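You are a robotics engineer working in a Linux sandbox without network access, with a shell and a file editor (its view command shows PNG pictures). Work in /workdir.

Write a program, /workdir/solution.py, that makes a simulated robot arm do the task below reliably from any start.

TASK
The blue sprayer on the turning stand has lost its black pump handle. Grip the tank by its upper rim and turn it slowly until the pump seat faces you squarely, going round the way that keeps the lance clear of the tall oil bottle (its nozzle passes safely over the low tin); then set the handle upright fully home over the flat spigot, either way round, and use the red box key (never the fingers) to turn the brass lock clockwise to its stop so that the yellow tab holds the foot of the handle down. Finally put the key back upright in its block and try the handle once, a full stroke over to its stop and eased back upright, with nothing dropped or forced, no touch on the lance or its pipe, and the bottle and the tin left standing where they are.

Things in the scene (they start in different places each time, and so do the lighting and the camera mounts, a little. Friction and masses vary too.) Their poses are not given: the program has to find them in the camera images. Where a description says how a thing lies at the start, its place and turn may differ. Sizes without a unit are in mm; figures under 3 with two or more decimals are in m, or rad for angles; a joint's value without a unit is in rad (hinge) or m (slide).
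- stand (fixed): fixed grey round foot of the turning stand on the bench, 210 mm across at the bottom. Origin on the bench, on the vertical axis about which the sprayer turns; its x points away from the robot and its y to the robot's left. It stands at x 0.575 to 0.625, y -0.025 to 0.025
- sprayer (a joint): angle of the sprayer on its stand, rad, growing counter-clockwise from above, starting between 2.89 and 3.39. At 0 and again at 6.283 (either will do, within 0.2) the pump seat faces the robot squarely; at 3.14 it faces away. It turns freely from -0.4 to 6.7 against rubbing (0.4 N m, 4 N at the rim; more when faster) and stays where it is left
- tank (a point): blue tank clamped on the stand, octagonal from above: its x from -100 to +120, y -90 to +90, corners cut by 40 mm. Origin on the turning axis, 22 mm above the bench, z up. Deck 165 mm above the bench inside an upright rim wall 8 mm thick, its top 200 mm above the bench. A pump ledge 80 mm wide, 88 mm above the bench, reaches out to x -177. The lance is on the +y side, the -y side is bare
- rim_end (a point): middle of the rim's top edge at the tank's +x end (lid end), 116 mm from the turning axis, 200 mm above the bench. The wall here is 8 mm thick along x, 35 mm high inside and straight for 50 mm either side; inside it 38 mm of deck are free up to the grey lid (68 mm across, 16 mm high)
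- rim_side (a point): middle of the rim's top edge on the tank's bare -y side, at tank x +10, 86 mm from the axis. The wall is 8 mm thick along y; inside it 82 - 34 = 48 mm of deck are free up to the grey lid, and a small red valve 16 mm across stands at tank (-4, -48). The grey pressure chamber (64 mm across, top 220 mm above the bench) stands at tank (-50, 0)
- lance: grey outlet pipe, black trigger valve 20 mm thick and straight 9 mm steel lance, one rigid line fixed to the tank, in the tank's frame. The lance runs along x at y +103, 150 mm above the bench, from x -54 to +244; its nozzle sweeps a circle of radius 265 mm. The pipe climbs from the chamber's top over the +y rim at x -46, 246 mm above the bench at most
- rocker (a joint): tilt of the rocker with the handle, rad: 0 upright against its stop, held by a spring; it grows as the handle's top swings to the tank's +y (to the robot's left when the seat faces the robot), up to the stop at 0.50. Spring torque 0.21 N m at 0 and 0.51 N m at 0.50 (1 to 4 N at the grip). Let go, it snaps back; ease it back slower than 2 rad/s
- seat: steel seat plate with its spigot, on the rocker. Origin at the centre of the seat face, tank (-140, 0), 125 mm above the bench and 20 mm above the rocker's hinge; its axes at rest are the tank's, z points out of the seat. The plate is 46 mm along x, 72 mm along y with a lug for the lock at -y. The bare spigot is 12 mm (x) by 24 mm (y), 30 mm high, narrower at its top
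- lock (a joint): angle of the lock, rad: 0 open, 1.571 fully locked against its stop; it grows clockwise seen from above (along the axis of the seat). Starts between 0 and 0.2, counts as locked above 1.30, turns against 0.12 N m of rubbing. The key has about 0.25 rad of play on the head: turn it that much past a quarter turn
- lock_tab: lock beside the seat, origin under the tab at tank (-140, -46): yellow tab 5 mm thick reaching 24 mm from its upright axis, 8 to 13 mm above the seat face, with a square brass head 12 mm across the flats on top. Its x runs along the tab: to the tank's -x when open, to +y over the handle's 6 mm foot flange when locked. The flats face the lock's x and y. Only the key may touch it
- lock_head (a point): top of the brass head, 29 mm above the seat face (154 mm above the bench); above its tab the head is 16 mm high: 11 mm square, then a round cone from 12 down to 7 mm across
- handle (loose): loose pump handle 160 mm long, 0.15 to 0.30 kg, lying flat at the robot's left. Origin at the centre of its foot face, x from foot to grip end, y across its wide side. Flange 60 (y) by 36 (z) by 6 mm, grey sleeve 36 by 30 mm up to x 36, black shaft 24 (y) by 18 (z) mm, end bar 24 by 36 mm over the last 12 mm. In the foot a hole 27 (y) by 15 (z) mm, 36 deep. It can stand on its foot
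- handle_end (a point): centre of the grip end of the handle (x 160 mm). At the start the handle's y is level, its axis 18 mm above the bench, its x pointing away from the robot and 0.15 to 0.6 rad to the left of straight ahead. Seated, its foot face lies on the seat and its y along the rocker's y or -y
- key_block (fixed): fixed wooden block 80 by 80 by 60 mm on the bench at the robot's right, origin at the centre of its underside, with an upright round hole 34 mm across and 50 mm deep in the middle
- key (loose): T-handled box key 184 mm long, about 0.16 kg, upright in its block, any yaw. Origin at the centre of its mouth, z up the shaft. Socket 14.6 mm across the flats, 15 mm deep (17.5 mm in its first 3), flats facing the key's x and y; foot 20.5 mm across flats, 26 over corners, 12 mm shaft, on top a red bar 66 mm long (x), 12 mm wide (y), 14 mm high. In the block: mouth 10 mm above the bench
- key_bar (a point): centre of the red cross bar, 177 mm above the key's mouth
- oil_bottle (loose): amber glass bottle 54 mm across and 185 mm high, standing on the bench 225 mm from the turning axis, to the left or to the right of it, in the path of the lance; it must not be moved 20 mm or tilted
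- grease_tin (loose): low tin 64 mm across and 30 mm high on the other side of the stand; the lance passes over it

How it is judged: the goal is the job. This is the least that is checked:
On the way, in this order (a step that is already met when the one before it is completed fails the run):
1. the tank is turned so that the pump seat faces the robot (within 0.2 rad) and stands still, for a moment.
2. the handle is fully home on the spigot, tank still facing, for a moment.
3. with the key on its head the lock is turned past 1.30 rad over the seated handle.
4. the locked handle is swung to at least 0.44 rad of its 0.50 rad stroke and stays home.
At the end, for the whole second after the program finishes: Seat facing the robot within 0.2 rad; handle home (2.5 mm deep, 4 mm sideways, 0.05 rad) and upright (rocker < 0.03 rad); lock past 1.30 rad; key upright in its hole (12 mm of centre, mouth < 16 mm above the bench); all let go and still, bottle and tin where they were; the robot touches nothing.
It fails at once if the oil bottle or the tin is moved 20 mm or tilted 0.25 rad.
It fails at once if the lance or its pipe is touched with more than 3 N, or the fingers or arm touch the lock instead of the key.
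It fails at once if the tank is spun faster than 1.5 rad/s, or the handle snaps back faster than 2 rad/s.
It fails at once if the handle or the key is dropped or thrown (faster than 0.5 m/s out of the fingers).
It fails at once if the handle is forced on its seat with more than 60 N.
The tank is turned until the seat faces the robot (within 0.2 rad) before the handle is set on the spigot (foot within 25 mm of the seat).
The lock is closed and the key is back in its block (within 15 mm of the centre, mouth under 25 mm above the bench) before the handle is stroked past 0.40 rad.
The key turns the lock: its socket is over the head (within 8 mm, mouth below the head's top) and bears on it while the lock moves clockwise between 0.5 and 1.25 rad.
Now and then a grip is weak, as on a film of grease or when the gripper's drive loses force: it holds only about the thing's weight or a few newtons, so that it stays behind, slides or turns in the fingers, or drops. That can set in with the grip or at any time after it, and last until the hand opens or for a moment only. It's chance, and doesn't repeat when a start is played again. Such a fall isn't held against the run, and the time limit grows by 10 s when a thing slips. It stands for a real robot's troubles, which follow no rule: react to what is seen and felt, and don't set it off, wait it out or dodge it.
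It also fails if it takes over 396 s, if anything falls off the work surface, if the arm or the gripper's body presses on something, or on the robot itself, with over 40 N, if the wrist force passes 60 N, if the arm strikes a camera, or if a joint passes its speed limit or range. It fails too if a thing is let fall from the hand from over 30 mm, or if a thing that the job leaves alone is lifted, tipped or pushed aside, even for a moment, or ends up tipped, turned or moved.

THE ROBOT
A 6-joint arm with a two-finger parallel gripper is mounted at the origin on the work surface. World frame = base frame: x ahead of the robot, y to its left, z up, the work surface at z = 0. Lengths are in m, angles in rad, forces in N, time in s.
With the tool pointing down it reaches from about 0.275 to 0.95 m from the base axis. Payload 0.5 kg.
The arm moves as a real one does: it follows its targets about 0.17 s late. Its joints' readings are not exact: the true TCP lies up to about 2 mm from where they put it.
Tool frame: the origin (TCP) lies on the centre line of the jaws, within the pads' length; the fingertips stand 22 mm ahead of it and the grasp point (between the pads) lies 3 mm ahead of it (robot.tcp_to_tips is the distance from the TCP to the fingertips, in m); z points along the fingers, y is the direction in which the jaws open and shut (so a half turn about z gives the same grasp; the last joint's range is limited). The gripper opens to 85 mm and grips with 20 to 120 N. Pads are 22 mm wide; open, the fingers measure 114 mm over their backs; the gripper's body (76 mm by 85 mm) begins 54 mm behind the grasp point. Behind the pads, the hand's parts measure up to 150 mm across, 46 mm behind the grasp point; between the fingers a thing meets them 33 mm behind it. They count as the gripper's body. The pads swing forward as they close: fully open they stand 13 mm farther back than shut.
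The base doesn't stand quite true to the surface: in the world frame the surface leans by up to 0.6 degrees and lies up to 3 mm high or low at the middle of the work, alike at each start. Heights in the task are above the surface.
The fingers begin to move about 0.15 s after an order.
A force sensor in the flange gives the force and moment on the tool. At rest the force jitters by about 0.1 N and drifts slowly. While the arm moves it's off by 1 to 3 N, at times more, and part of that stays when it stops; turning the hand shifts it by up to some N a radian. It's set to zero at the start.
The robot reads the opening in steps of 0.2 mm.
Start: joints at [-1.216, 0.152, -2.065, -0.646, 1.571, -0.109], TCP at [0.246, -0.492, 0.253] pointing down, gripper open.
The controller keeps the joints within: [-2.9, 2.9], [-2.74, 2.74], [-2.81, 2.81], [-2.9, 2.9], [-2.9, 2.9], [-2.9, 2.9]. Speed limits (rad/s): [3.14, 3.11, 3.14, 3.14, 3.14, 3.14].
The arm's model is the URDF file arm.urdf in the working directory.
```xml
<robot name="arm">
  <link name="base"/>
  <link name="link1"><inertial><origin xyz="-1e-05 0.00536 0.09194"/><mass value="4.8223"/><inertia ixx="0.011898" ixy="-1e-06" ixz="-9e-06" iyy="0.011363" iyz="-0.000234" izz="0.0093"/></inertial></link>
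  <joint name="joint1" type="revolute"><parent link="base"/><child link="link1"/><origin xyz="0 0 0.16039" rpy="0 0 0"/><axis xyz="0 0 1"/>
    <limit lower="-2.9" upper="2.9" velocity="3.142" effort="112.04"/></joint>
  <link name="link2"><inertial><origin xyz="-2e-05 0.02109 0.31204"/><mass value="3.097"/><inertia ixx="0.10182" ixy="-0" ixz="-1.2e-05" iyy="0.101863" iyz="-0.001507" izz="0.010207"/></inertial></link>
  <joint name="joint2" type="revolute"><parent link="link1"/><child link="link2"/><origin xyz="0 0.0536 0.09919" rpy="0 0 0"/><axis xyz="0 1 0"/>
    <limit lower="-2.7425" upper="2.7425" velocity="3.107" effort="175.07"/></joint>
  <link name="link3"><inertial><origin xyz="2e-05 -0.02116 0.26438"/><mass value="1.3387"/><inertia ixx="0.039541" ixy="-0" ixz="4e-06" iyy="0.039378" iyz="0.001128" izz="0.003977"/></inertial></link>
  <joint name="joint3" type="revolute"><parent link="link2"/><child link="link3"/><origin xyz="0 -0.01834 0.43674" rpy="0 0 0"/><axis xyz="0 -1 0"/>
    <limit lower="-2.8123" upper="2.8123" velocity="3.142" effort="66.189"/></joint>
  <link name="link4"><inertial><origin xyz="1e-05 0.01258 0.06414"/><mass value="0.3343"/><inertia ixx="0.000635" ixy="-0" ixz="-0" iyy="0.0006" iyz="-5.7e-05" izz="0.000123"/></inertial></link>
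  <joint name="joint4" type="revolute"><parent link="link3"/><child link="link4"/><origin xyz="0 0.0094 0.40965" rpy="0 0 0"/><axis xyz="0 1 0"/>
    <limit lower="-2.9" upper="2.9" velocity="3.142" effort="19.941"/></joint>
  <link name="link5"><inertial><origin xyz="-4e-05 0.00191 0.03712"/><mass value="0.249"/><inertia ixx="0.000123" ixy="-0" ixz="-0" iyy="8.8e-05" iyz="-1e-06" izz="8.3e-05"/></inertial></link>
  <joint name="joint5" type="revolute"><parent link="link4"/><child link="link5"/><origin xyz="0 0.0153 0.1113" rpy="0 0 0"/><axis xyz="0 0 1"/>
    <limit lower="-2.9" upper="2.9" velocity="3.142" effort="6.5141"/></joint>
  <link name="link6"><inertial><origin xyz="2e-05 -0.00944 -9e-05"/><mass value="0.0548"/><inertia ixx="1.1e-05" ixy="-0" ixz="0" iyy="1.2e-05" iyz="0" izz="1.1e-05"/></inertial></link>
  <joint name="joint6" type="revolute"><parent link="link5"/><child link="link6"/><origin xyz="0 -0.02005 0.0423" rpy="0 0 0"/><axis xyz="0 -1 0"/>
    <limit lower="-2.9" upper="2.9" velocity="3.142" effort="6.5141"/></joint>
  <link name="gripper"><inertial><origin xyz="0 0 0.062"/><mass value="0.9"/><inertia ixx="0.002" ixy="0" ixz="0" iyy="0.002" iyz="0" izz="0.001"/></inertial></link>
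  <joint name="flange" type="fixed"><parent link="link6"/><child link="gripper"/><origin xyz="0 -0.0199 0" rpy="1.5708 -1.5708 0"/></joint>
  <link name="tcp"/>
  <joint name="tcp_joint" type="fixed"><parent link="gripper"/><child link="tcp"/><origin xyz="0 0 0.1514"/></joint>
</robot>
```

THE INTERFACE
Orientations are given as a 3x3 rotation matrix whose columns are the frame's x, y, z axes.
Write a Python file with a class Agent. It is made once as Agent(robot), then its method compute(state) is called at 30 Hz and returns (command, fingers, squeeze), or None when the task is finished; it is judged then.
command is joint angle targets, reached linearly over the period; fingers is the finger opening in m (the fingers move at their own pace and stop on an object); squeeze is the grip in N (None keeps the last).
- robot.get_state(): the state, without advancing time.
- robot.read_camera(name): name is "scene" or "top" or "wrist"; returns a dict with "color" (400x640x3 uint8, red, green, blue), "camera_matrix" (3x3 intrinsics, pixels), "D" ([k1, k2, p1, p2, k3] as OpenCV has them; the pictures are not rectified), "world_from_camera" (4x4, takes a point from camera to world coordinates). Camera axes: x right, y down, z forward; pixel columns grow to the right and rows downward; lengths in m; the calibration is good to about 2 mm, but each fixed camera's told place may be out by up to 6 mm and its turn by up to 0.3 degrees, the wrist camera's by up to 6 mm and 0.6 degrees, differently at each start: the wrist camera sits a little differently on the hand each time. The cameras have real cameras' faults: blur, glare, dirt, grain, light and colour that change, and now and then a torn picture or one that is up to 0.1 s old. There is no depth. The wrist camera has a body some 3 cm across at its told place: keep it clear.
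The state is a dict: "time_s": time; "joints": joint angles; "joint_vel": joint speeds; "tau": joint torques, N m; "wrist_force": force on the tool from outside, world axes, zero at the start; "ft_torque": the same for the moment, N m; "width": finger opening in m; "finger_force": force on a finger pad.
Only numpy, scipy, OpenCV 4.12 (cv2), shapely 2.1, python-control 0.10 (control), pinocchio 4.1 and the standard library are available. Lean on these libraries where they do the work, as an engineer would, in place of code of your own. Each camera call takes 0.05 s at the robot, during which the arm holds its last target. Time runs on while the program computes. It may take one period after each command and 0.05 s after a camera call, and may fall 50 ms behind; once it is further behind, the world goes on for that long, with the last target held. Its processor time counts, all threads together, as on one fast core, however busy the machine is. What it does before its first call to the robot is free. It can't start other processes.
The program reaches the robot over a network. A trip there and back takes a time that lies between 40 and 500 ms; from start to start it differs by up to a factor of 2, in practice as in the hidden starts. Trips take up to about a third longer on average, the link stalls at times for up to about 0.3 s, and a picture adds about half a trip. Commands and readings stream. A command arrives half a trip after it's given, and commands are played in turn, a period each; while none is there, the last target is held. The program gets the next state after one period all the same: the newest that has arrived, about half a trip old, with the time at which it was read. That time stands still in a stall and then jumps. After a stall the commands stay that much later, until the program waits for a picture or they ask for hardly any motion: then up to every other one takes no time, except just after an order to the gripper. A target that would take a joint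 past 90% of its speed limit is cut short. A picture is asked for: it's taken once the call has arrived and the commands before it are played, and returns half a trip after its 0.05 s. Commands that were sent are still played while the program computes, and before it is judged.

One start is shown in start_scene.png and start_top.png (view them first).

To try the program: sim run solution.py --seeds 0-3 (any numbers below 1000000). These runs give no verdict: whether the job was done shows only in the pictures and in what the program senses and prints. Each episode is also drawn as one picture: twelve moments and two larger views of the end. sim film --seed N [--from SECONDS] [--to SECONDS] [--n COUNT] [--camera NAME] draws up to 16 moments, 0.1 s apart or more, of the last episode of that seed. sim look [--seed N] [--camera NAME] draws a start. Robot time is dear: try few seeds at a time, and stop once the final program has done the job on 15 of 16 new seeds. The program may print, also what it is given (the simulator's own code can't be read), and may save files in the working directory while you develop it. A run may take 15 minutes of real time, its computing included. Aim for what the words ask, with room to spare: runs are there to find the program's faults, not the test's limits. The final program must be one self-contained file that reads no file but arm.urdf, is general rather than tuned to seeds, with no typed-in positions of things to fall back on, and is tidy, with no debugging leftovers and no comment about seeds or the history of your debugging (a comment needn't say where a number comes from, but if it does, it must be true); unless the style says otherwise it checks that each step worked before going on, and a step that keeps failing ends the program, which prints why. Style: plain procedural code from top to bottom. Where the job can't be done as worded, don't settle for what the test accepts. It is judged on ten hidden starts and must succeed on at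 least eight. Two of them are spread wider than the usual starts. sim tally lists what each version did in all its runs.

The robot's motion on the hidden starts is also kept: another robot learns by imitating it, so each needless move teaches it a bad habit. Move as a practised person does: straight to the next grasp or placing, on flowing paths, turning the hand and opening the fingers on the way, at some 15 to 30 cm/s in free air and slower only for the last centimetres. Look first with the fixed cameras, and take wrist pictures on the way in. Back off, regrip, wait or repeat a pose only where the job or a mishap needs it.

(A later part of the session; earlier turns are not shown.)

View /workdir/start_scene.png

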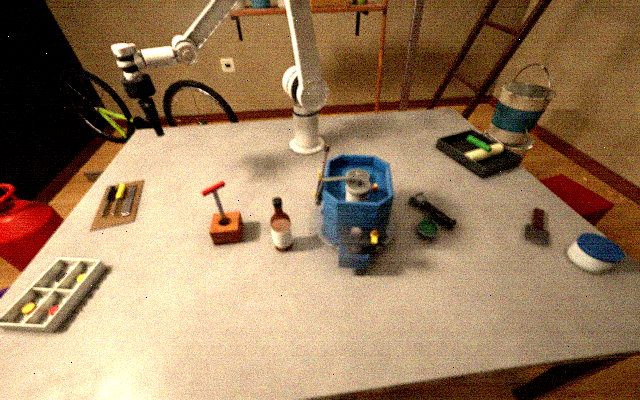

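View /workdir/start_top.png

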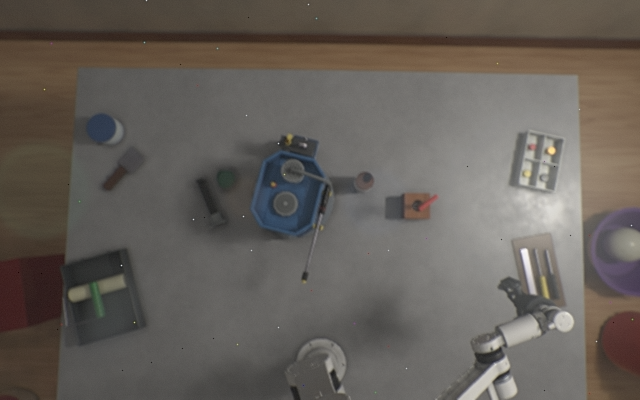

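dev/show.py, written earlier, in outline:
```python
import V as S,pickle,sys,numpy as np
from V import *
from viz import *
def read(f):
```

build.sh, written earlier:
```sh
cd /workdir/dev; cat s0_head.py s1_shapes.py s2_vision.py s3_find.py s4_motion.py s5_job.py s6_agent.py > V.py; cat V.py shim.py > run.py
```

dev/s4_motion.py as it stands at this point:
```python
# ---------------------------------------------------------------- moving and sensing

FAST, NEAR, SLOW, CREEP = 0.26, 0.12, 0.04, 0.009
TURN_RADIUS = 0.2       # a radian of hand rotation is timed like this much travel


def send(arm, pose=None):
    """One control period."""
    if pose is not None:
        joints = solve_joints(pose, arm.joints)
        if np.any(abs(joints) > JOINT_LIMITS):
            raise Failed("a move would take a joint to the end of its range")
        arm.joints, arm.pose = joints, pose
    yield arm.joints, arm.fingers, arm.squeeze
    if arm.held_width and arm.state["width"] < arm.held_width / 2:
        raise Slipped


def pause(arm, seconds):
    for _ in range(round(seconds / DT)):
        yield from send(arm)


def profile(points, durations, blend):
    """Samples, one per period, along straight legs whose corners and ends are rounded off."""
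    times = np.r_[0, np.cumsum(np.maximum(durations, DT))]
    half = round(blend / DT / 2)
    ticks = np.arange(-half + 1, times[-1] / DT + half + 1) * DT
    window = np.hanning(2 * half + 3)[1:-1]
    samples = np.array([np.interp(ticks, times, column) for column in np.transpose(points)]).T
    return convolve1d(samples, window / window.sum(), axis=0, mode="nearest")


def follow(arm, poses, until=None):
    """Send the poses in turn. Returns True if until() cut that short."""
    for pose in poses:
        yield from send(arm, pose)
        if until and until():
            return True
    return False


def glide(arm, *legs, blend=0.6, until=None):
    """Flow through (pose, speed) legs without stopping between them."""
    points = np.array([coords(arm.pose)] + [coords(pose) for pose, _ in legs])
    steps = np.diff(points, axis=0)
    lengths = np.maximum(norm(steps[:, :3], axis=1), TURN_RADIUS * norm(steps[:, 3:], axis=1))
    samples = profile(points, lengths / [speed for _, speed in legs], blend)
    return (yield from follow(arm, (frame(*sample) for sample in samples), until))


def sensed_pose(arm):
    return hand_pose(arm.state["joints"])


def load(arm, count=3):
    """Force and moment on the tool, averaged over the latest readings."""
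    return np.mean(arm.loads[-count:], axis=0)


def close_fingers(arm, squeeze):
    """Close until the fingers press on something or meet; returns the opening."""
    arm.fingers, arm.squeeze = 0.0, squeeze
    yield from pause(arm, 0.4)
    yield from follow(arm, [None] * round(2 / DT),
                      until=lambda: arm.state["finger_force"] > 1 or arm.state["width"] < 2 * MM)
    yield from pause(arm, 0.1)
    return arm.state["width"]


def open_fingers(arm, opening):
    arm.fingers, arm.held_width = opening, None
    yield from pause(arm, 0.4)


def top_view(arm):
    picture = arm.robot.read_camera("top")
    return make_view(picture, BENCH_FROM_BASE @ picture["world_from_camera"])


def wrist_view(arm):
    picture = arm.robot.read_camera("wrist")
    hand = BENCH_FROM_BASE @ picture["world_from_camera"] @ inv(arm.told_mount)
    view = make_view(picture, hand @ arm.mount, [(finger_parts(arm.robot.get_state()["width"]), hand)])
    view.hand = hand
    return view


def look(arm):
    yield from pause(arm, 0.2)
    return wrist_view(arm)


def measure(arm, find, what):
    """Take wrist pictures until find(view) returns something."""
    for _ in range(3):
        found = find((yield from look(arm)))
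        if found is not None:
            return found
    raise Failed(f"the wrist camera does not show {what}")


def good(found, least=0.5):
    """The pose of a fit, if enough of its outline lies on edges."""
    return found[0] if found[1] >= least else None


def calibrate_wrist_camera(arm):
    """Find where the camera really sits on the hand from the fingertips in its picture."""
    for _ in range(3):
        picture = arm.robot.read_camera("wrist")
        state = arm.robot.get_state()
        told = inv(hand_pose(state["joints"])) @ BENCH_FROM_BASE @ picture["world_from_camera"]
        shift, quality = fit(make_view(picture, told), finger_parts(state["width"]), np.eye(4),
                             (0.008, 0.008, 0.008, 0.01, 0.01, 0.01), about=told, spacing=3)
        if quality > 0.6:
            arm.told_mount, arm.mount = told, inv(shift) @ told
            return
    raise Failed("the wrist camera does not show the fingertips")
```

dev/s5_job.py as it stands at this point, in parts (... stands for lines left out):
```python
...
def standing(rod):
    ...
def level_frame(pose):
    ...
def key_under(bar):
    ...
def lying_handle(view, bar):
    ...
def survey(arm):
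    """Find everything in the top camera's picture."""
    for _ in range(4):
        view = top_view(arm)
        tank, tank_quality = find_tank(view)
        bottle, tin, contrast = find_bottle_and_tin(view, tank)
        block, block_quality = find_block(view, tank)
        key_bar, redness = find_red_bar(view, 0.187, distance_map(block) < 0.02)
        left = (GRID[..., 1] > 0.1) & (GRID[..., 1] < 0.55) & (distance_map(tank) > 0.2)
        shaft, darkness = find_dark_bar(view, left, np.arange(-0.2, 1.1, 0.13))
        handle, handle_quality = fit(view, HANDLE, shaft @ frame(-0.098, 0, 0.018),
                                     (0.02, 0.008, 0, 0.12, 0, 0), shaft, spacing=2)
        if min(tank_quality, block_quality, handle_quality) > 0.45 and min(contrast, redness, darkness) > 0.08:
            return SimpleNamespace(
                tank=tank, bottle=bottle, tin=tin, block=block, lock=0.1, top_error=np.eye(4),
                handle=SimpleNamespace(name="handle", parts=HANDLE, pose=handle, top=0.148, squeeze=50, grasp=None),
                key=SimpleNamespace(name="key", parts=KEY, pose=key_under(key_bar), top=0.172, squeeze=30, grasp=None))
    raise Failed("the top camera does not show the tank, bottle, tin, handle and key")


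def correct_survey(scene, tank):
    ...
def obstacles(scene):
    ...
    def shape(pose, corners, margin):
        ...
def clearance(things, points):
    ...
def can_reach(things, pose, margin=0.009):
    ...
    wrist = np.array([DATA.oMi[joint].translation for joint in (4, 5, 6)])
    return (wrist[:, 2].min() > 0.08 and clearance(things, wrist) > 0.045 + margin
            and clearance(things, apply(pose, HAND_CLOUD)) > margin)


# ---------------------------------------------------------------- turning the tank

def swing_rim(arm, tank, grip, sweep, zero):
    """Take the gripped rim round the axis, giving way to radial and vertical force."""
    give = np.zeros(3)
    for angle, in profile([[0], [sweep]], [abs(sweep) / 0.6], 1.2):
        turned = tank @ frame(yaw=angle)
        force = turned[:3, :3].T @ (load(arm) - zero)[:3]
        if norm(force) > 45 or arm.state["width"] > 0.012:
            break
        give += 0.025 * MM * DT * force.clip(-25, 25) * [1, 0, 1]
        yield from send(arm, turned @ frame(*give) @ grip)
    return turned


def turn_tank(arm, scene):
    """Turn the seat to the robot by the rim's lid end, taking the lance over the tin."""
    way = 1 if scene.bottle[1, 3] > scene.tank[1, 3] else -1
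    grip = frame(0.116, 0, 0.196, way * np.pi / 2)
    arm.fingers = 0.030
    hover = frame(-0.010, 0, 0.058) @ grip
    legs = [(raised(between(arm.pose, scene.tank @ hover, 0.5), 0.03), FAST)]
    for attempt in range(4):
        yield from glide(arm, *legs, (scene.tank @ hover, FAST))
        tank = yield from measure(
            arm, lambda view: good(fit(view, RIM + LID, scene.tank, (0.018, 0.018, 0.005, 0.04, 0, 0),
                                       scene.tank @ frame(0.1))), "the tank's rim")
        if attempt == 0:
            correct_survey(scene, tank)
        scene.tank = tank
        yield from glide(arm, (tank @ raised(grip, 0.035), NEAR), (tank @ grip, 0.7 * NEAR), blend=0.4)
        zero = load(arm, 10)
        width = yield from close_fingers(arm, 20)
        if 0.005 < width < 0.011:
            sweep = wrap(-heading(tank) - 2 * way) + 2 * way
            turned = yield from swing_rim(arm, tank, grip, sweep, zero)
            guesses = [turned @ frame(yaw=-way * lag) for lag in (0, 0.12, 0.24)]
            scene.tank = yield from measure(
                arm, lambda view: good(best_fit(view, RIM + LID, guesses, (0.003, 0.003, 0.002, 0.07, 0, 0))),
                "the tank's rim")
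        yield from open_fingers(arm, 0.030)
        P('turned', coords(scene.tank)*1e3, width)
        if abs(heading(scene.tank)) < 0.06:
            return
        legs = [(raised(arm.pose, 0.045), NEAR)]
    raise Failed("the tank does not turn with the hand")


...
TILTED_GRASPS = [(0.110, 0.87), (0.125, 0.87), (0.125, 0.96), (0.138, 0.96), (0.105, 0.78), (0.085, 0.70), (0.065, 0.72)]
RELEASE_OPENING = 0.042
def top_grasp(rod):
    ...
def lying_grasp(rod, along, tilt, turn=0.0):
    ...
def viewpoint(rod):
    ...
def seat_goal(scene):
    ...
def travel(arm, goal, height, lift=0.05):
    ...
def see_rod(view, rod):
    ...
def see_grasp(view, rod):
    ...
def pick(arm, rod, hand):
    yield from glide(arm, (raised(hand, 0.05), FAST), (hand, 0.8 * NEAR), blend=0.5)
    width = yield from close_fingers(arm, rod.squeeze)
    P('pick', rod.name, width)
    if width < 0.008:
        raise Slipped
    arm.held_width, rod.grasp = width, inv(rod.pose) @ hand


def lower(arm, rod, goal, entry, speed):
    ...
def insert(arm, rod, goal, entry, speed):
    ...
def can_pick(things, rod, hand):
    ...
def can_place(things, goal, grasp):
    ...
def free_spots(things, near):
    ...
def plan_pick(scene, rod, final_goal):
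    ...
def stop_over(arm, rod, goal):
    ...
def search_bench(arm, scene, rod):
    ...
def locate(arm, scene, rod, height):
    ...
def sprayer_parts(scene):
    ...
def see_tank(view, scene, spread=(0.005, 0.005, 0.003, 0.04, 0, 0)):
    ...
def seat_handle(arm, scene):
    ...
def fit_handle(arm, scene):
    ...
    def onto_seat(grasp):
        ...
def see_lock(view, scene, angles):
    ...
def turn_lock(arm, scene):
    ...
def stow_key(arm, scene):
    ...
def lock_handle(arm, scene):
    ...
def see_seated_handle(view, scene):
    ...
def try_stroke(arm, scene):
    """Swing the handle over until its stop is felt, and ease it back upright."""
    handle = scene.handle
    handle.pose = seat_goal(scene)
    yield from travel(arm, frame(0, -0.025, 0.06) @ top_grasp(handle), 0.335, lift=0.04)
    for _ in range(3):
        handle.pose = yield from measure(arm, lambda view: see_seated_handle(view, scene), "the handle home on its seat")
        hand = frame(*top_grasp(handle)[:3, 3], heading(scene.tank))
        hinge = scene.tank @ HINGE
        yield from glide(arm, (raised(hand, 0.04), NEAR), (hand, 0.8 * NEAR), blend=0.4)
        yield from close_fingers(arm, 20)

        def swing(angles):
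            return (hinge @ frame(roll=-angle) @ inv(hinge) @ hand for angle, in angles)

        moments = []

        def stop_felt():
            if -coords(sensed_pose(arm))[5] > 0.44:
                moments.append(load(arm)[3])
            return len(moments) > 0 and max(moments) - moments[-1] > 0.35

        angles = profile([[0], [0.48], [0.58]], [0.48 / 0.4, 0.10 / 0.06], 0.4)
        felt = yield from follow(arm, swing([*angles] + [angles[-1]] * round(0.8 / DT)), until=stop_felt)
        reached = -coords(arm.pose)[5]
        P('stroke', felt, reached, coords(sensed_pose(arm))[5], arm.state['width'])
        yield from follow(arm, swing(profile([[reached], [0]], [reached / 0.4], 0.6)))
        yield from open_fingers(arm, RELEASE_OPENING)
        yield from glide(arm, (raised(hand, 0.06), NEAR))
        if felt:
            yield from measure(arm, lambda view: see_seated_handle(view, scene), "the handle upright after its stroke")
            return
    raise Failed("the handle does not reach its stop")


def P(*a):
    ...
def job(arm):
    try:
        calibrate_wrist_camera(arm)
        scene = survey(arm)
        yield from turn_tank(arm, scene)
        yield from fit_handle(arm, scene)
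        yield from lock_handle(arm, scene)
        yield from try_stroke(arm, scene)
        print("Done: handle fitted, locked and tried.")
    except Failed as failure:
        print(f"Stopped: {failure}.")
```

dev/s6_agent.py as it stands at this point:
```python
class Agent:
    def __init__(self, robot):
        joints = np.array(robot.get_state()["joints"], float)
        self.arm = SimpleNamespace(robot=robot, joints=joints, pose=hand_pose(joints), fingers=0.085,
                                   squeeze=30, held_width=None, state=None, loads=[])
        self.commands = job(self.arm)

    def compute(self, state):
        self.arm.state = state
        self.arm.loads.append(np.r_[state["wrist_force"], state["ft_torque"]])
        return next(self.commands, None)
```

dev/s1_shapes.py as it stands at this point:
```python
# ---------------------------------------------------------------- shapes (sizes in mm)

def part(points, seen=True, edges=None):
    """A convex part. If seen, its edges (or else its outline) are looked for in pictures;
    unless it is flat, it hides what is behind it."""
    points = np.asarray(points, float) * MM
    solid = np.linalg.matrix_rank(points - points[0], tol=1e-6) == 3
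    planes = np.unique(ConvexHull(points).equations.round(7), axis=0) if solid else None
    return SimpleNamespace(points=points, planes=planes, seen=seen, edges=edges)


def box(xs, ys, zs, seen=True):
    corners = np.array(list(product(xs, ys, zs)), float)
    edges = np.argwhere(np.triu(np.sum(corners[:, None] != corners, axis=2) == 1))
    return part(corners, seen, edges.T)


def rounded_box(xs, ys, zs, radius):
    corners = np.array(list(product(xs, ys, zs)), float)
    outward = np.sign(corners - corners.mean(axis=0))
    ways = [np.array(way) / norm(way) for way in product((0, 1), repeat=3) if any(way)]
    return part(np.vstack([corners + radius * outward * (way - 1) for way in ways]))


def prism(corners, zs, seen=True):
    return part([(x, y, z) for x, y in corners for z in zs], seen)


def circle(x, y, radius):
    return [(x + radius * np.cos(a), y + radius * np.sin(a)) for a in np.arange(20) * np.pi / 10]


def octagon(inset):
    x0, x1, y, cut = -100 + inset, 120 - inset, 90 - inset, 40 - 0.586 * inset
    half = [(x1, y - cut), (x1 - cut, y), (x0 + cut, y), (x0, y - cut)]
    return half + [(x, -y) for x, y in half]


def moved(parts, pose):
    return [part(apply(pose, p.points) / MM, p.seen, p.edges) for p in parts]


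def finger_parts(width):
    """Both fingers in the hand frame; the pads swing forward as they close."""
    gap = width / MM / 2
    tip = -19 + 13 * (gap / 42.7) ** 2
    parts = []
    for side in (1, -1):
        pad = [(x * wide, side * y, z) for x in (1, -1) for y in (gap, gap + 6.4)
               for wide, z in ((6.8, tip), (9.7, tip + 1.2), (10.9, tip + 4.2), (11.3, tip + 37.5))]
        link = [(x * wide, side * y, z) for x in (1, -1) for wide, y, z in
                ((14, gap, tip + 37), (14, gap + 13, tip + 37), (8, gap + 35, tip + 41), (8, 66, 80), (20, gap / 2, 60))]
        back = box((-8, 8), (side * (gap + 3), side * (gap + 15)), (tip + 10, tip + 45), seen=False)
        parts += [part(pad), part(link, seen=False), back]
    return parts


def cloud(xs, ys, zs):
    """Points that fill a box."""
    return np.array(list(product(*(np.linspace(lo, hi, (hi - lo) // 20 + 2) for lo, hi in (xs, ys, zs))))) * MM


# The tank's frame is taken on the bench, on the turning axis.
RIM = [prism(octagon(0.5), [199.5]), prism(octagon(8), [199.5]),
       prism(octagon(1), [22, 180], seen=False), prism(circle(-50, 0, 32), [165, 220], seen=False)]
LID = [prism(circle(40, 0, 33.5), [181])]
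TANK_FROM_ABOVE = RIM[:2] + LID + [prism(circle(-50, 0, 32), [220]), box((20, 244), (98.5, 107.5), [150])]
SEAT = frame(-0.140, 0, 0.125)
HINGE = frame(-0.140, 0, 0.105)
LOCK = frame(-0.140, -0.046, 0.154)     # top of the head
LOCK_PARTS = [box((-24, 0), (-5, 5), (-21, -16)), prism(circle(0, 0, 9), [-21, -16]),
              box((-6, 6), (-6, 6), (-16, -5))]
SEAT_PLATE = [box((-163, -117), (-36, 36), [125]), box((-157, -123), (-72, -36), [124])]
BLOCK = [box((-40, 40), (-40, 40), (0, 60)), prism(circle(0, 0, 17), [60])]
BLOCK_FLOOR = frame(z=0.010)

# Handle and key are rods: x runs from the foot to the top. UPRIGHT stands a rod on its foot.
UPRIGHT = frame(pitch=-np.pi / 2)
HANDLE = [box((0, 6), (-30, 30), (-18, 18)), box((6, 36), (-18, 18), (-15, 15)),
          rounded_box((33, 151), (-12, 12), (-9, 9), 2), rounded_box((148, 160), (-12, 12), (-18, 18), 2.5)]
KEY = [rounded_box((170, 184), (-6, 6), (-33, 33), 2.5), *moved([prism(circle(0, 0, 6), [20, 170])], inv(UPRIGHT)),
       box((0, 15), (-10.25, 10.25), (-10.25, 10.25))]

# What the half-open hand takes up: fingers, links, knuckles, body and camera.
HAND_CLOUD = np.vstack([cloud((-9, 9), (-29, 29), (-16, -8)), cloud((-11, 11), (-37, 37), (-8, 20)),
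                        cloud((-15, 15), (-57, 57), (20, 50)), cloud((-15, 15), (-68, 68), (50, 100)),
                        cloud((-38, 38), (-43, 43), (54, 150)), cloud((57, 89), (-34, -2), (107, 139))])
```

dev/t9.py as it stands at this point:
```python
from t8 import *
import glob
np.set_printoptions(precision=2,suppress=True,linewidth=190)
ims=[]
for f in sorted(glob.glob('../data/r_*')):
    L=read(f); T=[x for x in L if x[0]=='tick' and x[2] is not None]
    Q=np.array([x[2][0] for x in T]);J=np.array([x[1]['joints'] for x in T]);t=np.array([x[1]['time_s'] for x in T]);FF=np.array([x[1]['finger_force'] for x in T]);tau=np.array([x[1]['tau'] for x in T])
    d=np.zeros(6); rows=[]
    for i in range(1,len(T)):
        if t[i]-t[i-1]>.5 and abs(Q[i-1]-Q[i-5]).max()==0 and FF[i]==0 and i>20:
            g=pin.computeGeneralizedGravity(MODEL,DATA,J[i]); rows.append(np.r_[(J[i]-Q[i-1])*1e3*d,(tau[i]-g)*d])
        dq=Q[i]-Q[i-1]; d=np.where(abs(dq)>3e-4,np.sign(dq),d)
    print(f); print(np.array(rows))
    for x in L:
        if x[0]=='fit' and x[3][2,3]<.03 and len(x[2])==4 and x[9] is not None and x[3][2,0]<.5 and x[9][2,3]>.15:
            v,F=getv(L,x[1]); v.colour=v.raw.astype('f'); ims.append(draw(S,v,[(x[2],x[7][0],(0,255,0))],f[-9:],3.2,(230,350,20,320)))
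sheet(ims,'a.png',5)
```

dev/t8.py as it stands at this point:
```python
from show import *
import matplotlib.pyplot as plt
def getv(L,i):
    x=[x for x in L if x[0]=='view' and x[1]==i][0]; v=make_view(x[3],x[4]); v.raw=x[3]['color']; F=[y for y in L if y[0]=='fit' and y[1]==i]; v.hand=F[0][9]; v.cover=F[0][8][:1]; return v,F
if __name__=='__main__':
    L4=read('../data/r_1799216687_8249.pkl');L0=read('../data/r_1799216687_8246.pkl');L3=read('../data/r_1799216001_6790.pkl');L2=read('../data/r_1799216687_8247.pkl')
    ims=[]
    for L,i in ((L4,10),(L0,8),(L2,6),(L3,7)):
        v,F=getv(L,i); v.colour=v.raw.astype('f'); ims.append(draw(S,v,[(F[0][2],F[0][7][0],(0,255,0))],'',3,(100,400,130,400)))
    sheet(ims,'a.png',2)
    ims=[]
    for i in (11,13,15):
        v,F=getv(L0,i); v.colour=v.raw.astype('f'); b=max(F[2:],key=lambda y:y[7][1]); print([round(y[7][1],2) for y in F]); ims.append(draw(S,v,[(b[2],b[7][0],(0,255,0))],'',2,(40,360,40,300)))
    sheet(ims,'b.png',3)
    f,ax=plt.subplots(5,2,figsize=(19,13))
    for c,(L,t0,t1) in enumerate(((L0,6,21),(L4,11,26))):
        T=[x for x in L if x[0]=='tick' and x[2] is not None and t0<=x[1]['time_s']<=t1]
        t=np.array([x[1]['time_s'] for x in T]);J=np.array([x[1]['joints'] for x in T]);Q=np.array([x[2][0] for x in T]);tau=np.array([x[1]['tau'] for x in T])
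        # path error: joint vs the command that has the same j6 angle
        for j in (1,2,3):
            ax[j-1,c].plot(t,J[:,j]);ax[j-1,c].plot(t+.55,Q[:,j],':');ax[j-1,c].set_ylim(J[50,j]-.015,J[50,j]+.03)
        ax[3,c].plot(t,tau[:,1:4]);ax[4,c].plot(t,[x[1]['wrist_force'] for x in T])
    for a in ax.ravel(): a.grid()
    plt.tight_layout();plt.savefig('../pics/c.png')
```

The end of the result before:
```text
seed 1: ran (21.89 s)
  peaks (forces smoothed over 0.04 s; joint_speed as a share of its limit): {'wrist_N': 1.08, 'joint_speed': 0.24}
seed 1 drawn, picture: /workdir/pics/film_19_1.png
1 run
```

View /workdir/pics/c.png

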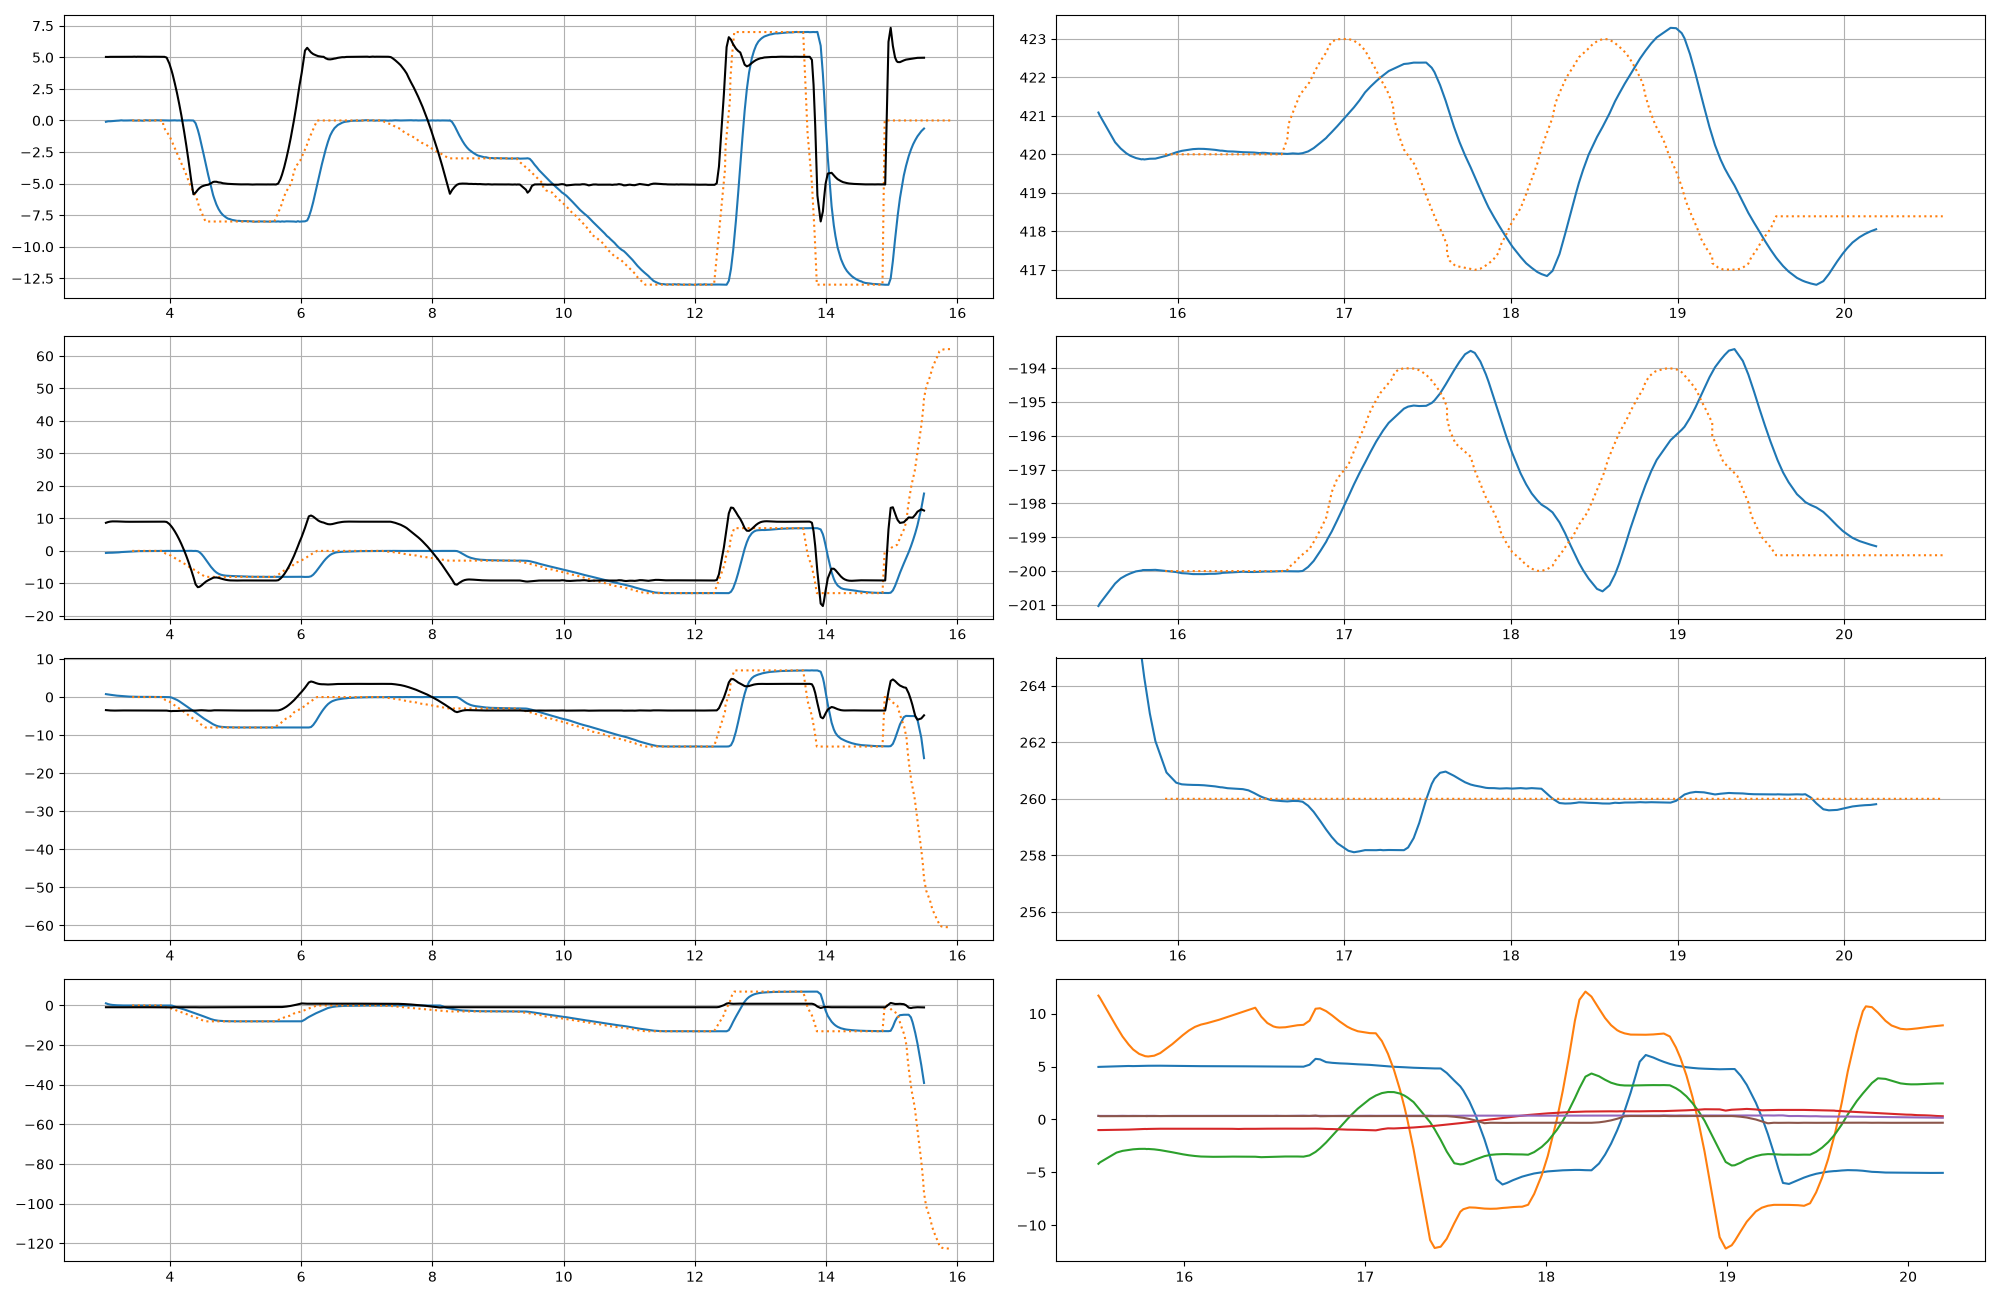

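```bash
cd /workdir/dev; python - <<'E'
s=open('s4_motion.py').read()
s=s.replace('''def send(arm, pose=None):
    """One control period."""''','''def send(arm, pose=None, lead=0.0):
    """One control period; lead is added to the joint targets."""''').replace("yield arm.joints, arm.fingers, arm.squeeze","yield arm.joints + lead, arm.fingers, arm.squeeze")
s=s.replace('''def close_fingers(arm, squeeze):
    """Close until the fingers press on something or meet; returns the opening."""
    arm.fingers, arm.squeeze = 0.0, squeeze
    yield from pause(arm, 0.4)
''','''def close_fingers(arm, squeeze, thickness):
    """Close, gently for the last millimetres, on a thing of that thickness; returns the opening."""
    arm.squeeze = squeeze
    for arm.fingers in thickness + np.linspace(0.006, -0.001, 14):
        yield from send(arm)
    arm.fingers = 0.0
    yield from pause(arm, 0.3)
''')
s=s.replace("    yield from pause(arm, 0.1)\n    return arm.state","    return arm.state")
s=s.replace('''def look(arm):
    yield from pause(arm, 0.2)''','''def look(arm):
    yield from pause(arm, 0.35)''')
open('s4_motion.py','w').write(s)
s=open('s5_job.py').read()
a=s.index("def swing_rim"); b=s.index("def turn_tank")
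s=s[:a]+'''def friction_leads(arm, poses):
    """Joint offsets in each joint's direction of travel, with a kick where it reverses.

    Without them a clamped hand has to drag the big joints through their friction."""
    path = [arm.joints]
    for pose in poses:
        path.append(solve_joints(pose, path[-1]))
    directions = np.sign(np.diff(path, axis=0) + 1e-12)
    settled, leads = arm.directions.copy(), []
    for tick in range(len(poses)):
        direction = directions[min(tick + 3, len(poses) - 2)]
        leads.append((0.0015 * direction + 0.003 * (direction - settled)) * [1, 1, 1, 0, 0, 0])
        settled += (direction - settled) * DT / 0.2
    return leads


def swing_rim(arm, tank, grip, sweep, zero):
    """Take the gripped rim round the axis, giving way to radial and vertical force."""
    turns = [tank @ frame(yaw=angle) for angle, in profile([[0], [sweep]], [abs(sweep) / 0.6], 1.2)]
    give = np.zeros(3)
    for turned, lead in zip(turns, friction_leads(arm, [turned @ grip for turned in turns])):
        force = turned[:3, :3].T @ (load(arm) - zero)[:3]
        if norm(force) > 52 or arm.state["width"] > 0.012:
            break
        give += 0.025 * MM * DT * force.clip(-25, 25) * [1, 0, 1]
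        yield from send(arm, turned @ frame(*give) @ grip, lead)
    P('give', give*1e3)
    return turned


'''+s[b:]
s=s.replace("close_fingers(arm, 20)\n        if 0.005","close_fingers(arm, 20, 0.008)\n        if 0.005").replace("close_fingers(arm, 20)","close_fingers(arm, 20, 0.024)").replace("close_fingers(arm, rod.squeeze)","close_fingers(arm, rod.squeeze, rod.thickness)")
s=s.replace("top=0.148, squeeze=50","top=0.148, thickness=0.024, squeeze=70").replace("top=0.172, squeeze=30","top=0.172, thickness=0.012, squeeze=30")
open('s5_job.py','w').write(s)
s=open('s4_motion.py').read()
s=s.replace("        arm.joints, arm.pose = joints, pose\n","        arm.directions = np.where(abs(joints - arm.joints) > 2e-4, np.sign(joints - arm.joints), arm.directions)\n        arm.joints, arm.pose = joints, pose\n")
open('s4_motion.py','w').write(s)
s=open('s6_agent.py').read()
s=s.replace("held_width=None,","held_width=None, directions=np.zeros(6),")
open('s6_agent.py','w').write(s)
s=open('s1_shapes.py').read()
s=s.replace("box((-157, -123), (-72, -36), [124])","box((-158, -122), (-70, -36), [124])")
open('s1_shapes.py','w').write(s)
E
sh build.sh; sed 's/^        yield from fit_handle(arm, scene)/        return/' run.py > turn.py
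cat > pf.py <<'E'
from show import *
import matplotlib.pyplot as plt,glob
fs=sorted(glob.glob('../data/r_*'))[-int(sys.argv[1]):]; t0,t1=map(float,sys.argv[2:4])
f,ax=plt.subplots(4,len(fs),figsize=(20,12),squeeze=False)
for c,fn in enumerate(fs):
    T=[x for x in read(fn) if x[0]=='tick' and x[2] is not None and t0<=x[1]['time_s']<=t1];t=np.array([x[1]['time_s'] for x in T])
    ax[0,c].set_title(fn[-9:]);ax[0,c].plot(t,[x[1]['wrist_force'] for x in T]);ax[1,c].plot(t,[x[1]['ft_torque'] for x in T]);ax[2,c].plot(t,[(x[1]['tau']-pin.computeGeneralizedGravity(MODEL,DATA,x[1]['joints']))[:4] for x in T]);ax[3,c].plot(t,[(x[1]['width']*1e3,x[1]['finger_force']) for x in T])
for a in ax.ravel(): a.grid()
plt.tight_layout();plt.savefig('../pics/c.png')
E
cd ..; sim run dev/turn.py --seeds 0,1,3,4; cd dev; python pf.py 4 5.5 17
```

View /workdir/pics/c.png

```text
seed 0: stopped at 9.10 s: the force at the wrist passed 60 N (9.1 s, 0.73 s of it while the program computed)
  peaks (forces smoothed over 0.04 s; joint_speed as a share of its limit): {'wrist_N': 62.63, 'joint_speed': 0.29}
  printed:
    LOG /workdir/data/r_1799217340_14693.pkl
seed 1: stopped at 9.35 s: the force at the wrist passed 60 N (9.35 s, 0.92 s of it while the program computed)
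  peaks (forces smoothed over 0.04 s; joint_speed as a share of its limit): {'wrist_N': 60.11, 'joint_speed': 0.29}
  printed:
    LOG /workdir/data/r_1799217340_14694.pkl
seed 3: ran (16.49 s, 0.88 s of it while the program computed)
  peaks (forces smoothed over 0.04 s; joint_speed as a share of its limit): {'wrist_N': 37.96, 'joint_speed': 0.25}
  printed:
    LOG /workdir/data/r_1799217340_14697.pkl
    give [0.174 0.    1.724]
    turned [562.6  49.5   4.2 -10.8   0.    0. ] 0.008
seed 4: ran (23.7 s, 1.39 s of it while the program computed)
  peaks (forces smoothed over 0.04 s; joint_speed as a share of its limit): {'wrist_N': 57.41, 'joint_speed': 0.27}
  printed:
    LOG /workdir/data/r_1799217340_14699.pkl
    give [0.239 0.    0.308]
    turned [  616.4   -67.4     4.2 -2991.      0.      0. ] 0.008
    give [0.069 0.    1.449]
    turned [616.8 -67.5   4.3 -10.1   0.    0. ] 0.008
seed 0 drawn, picture: /workdir/pics/film_23_0.png
seed 1 drawn, picture: /workdir/pics/film_23_1.png
seed 3 drawn, picture: /workdir/pics/film_23_3.png
seed 4 drawn, picture: /workdir/pics/film_23_4.png
4 run
```

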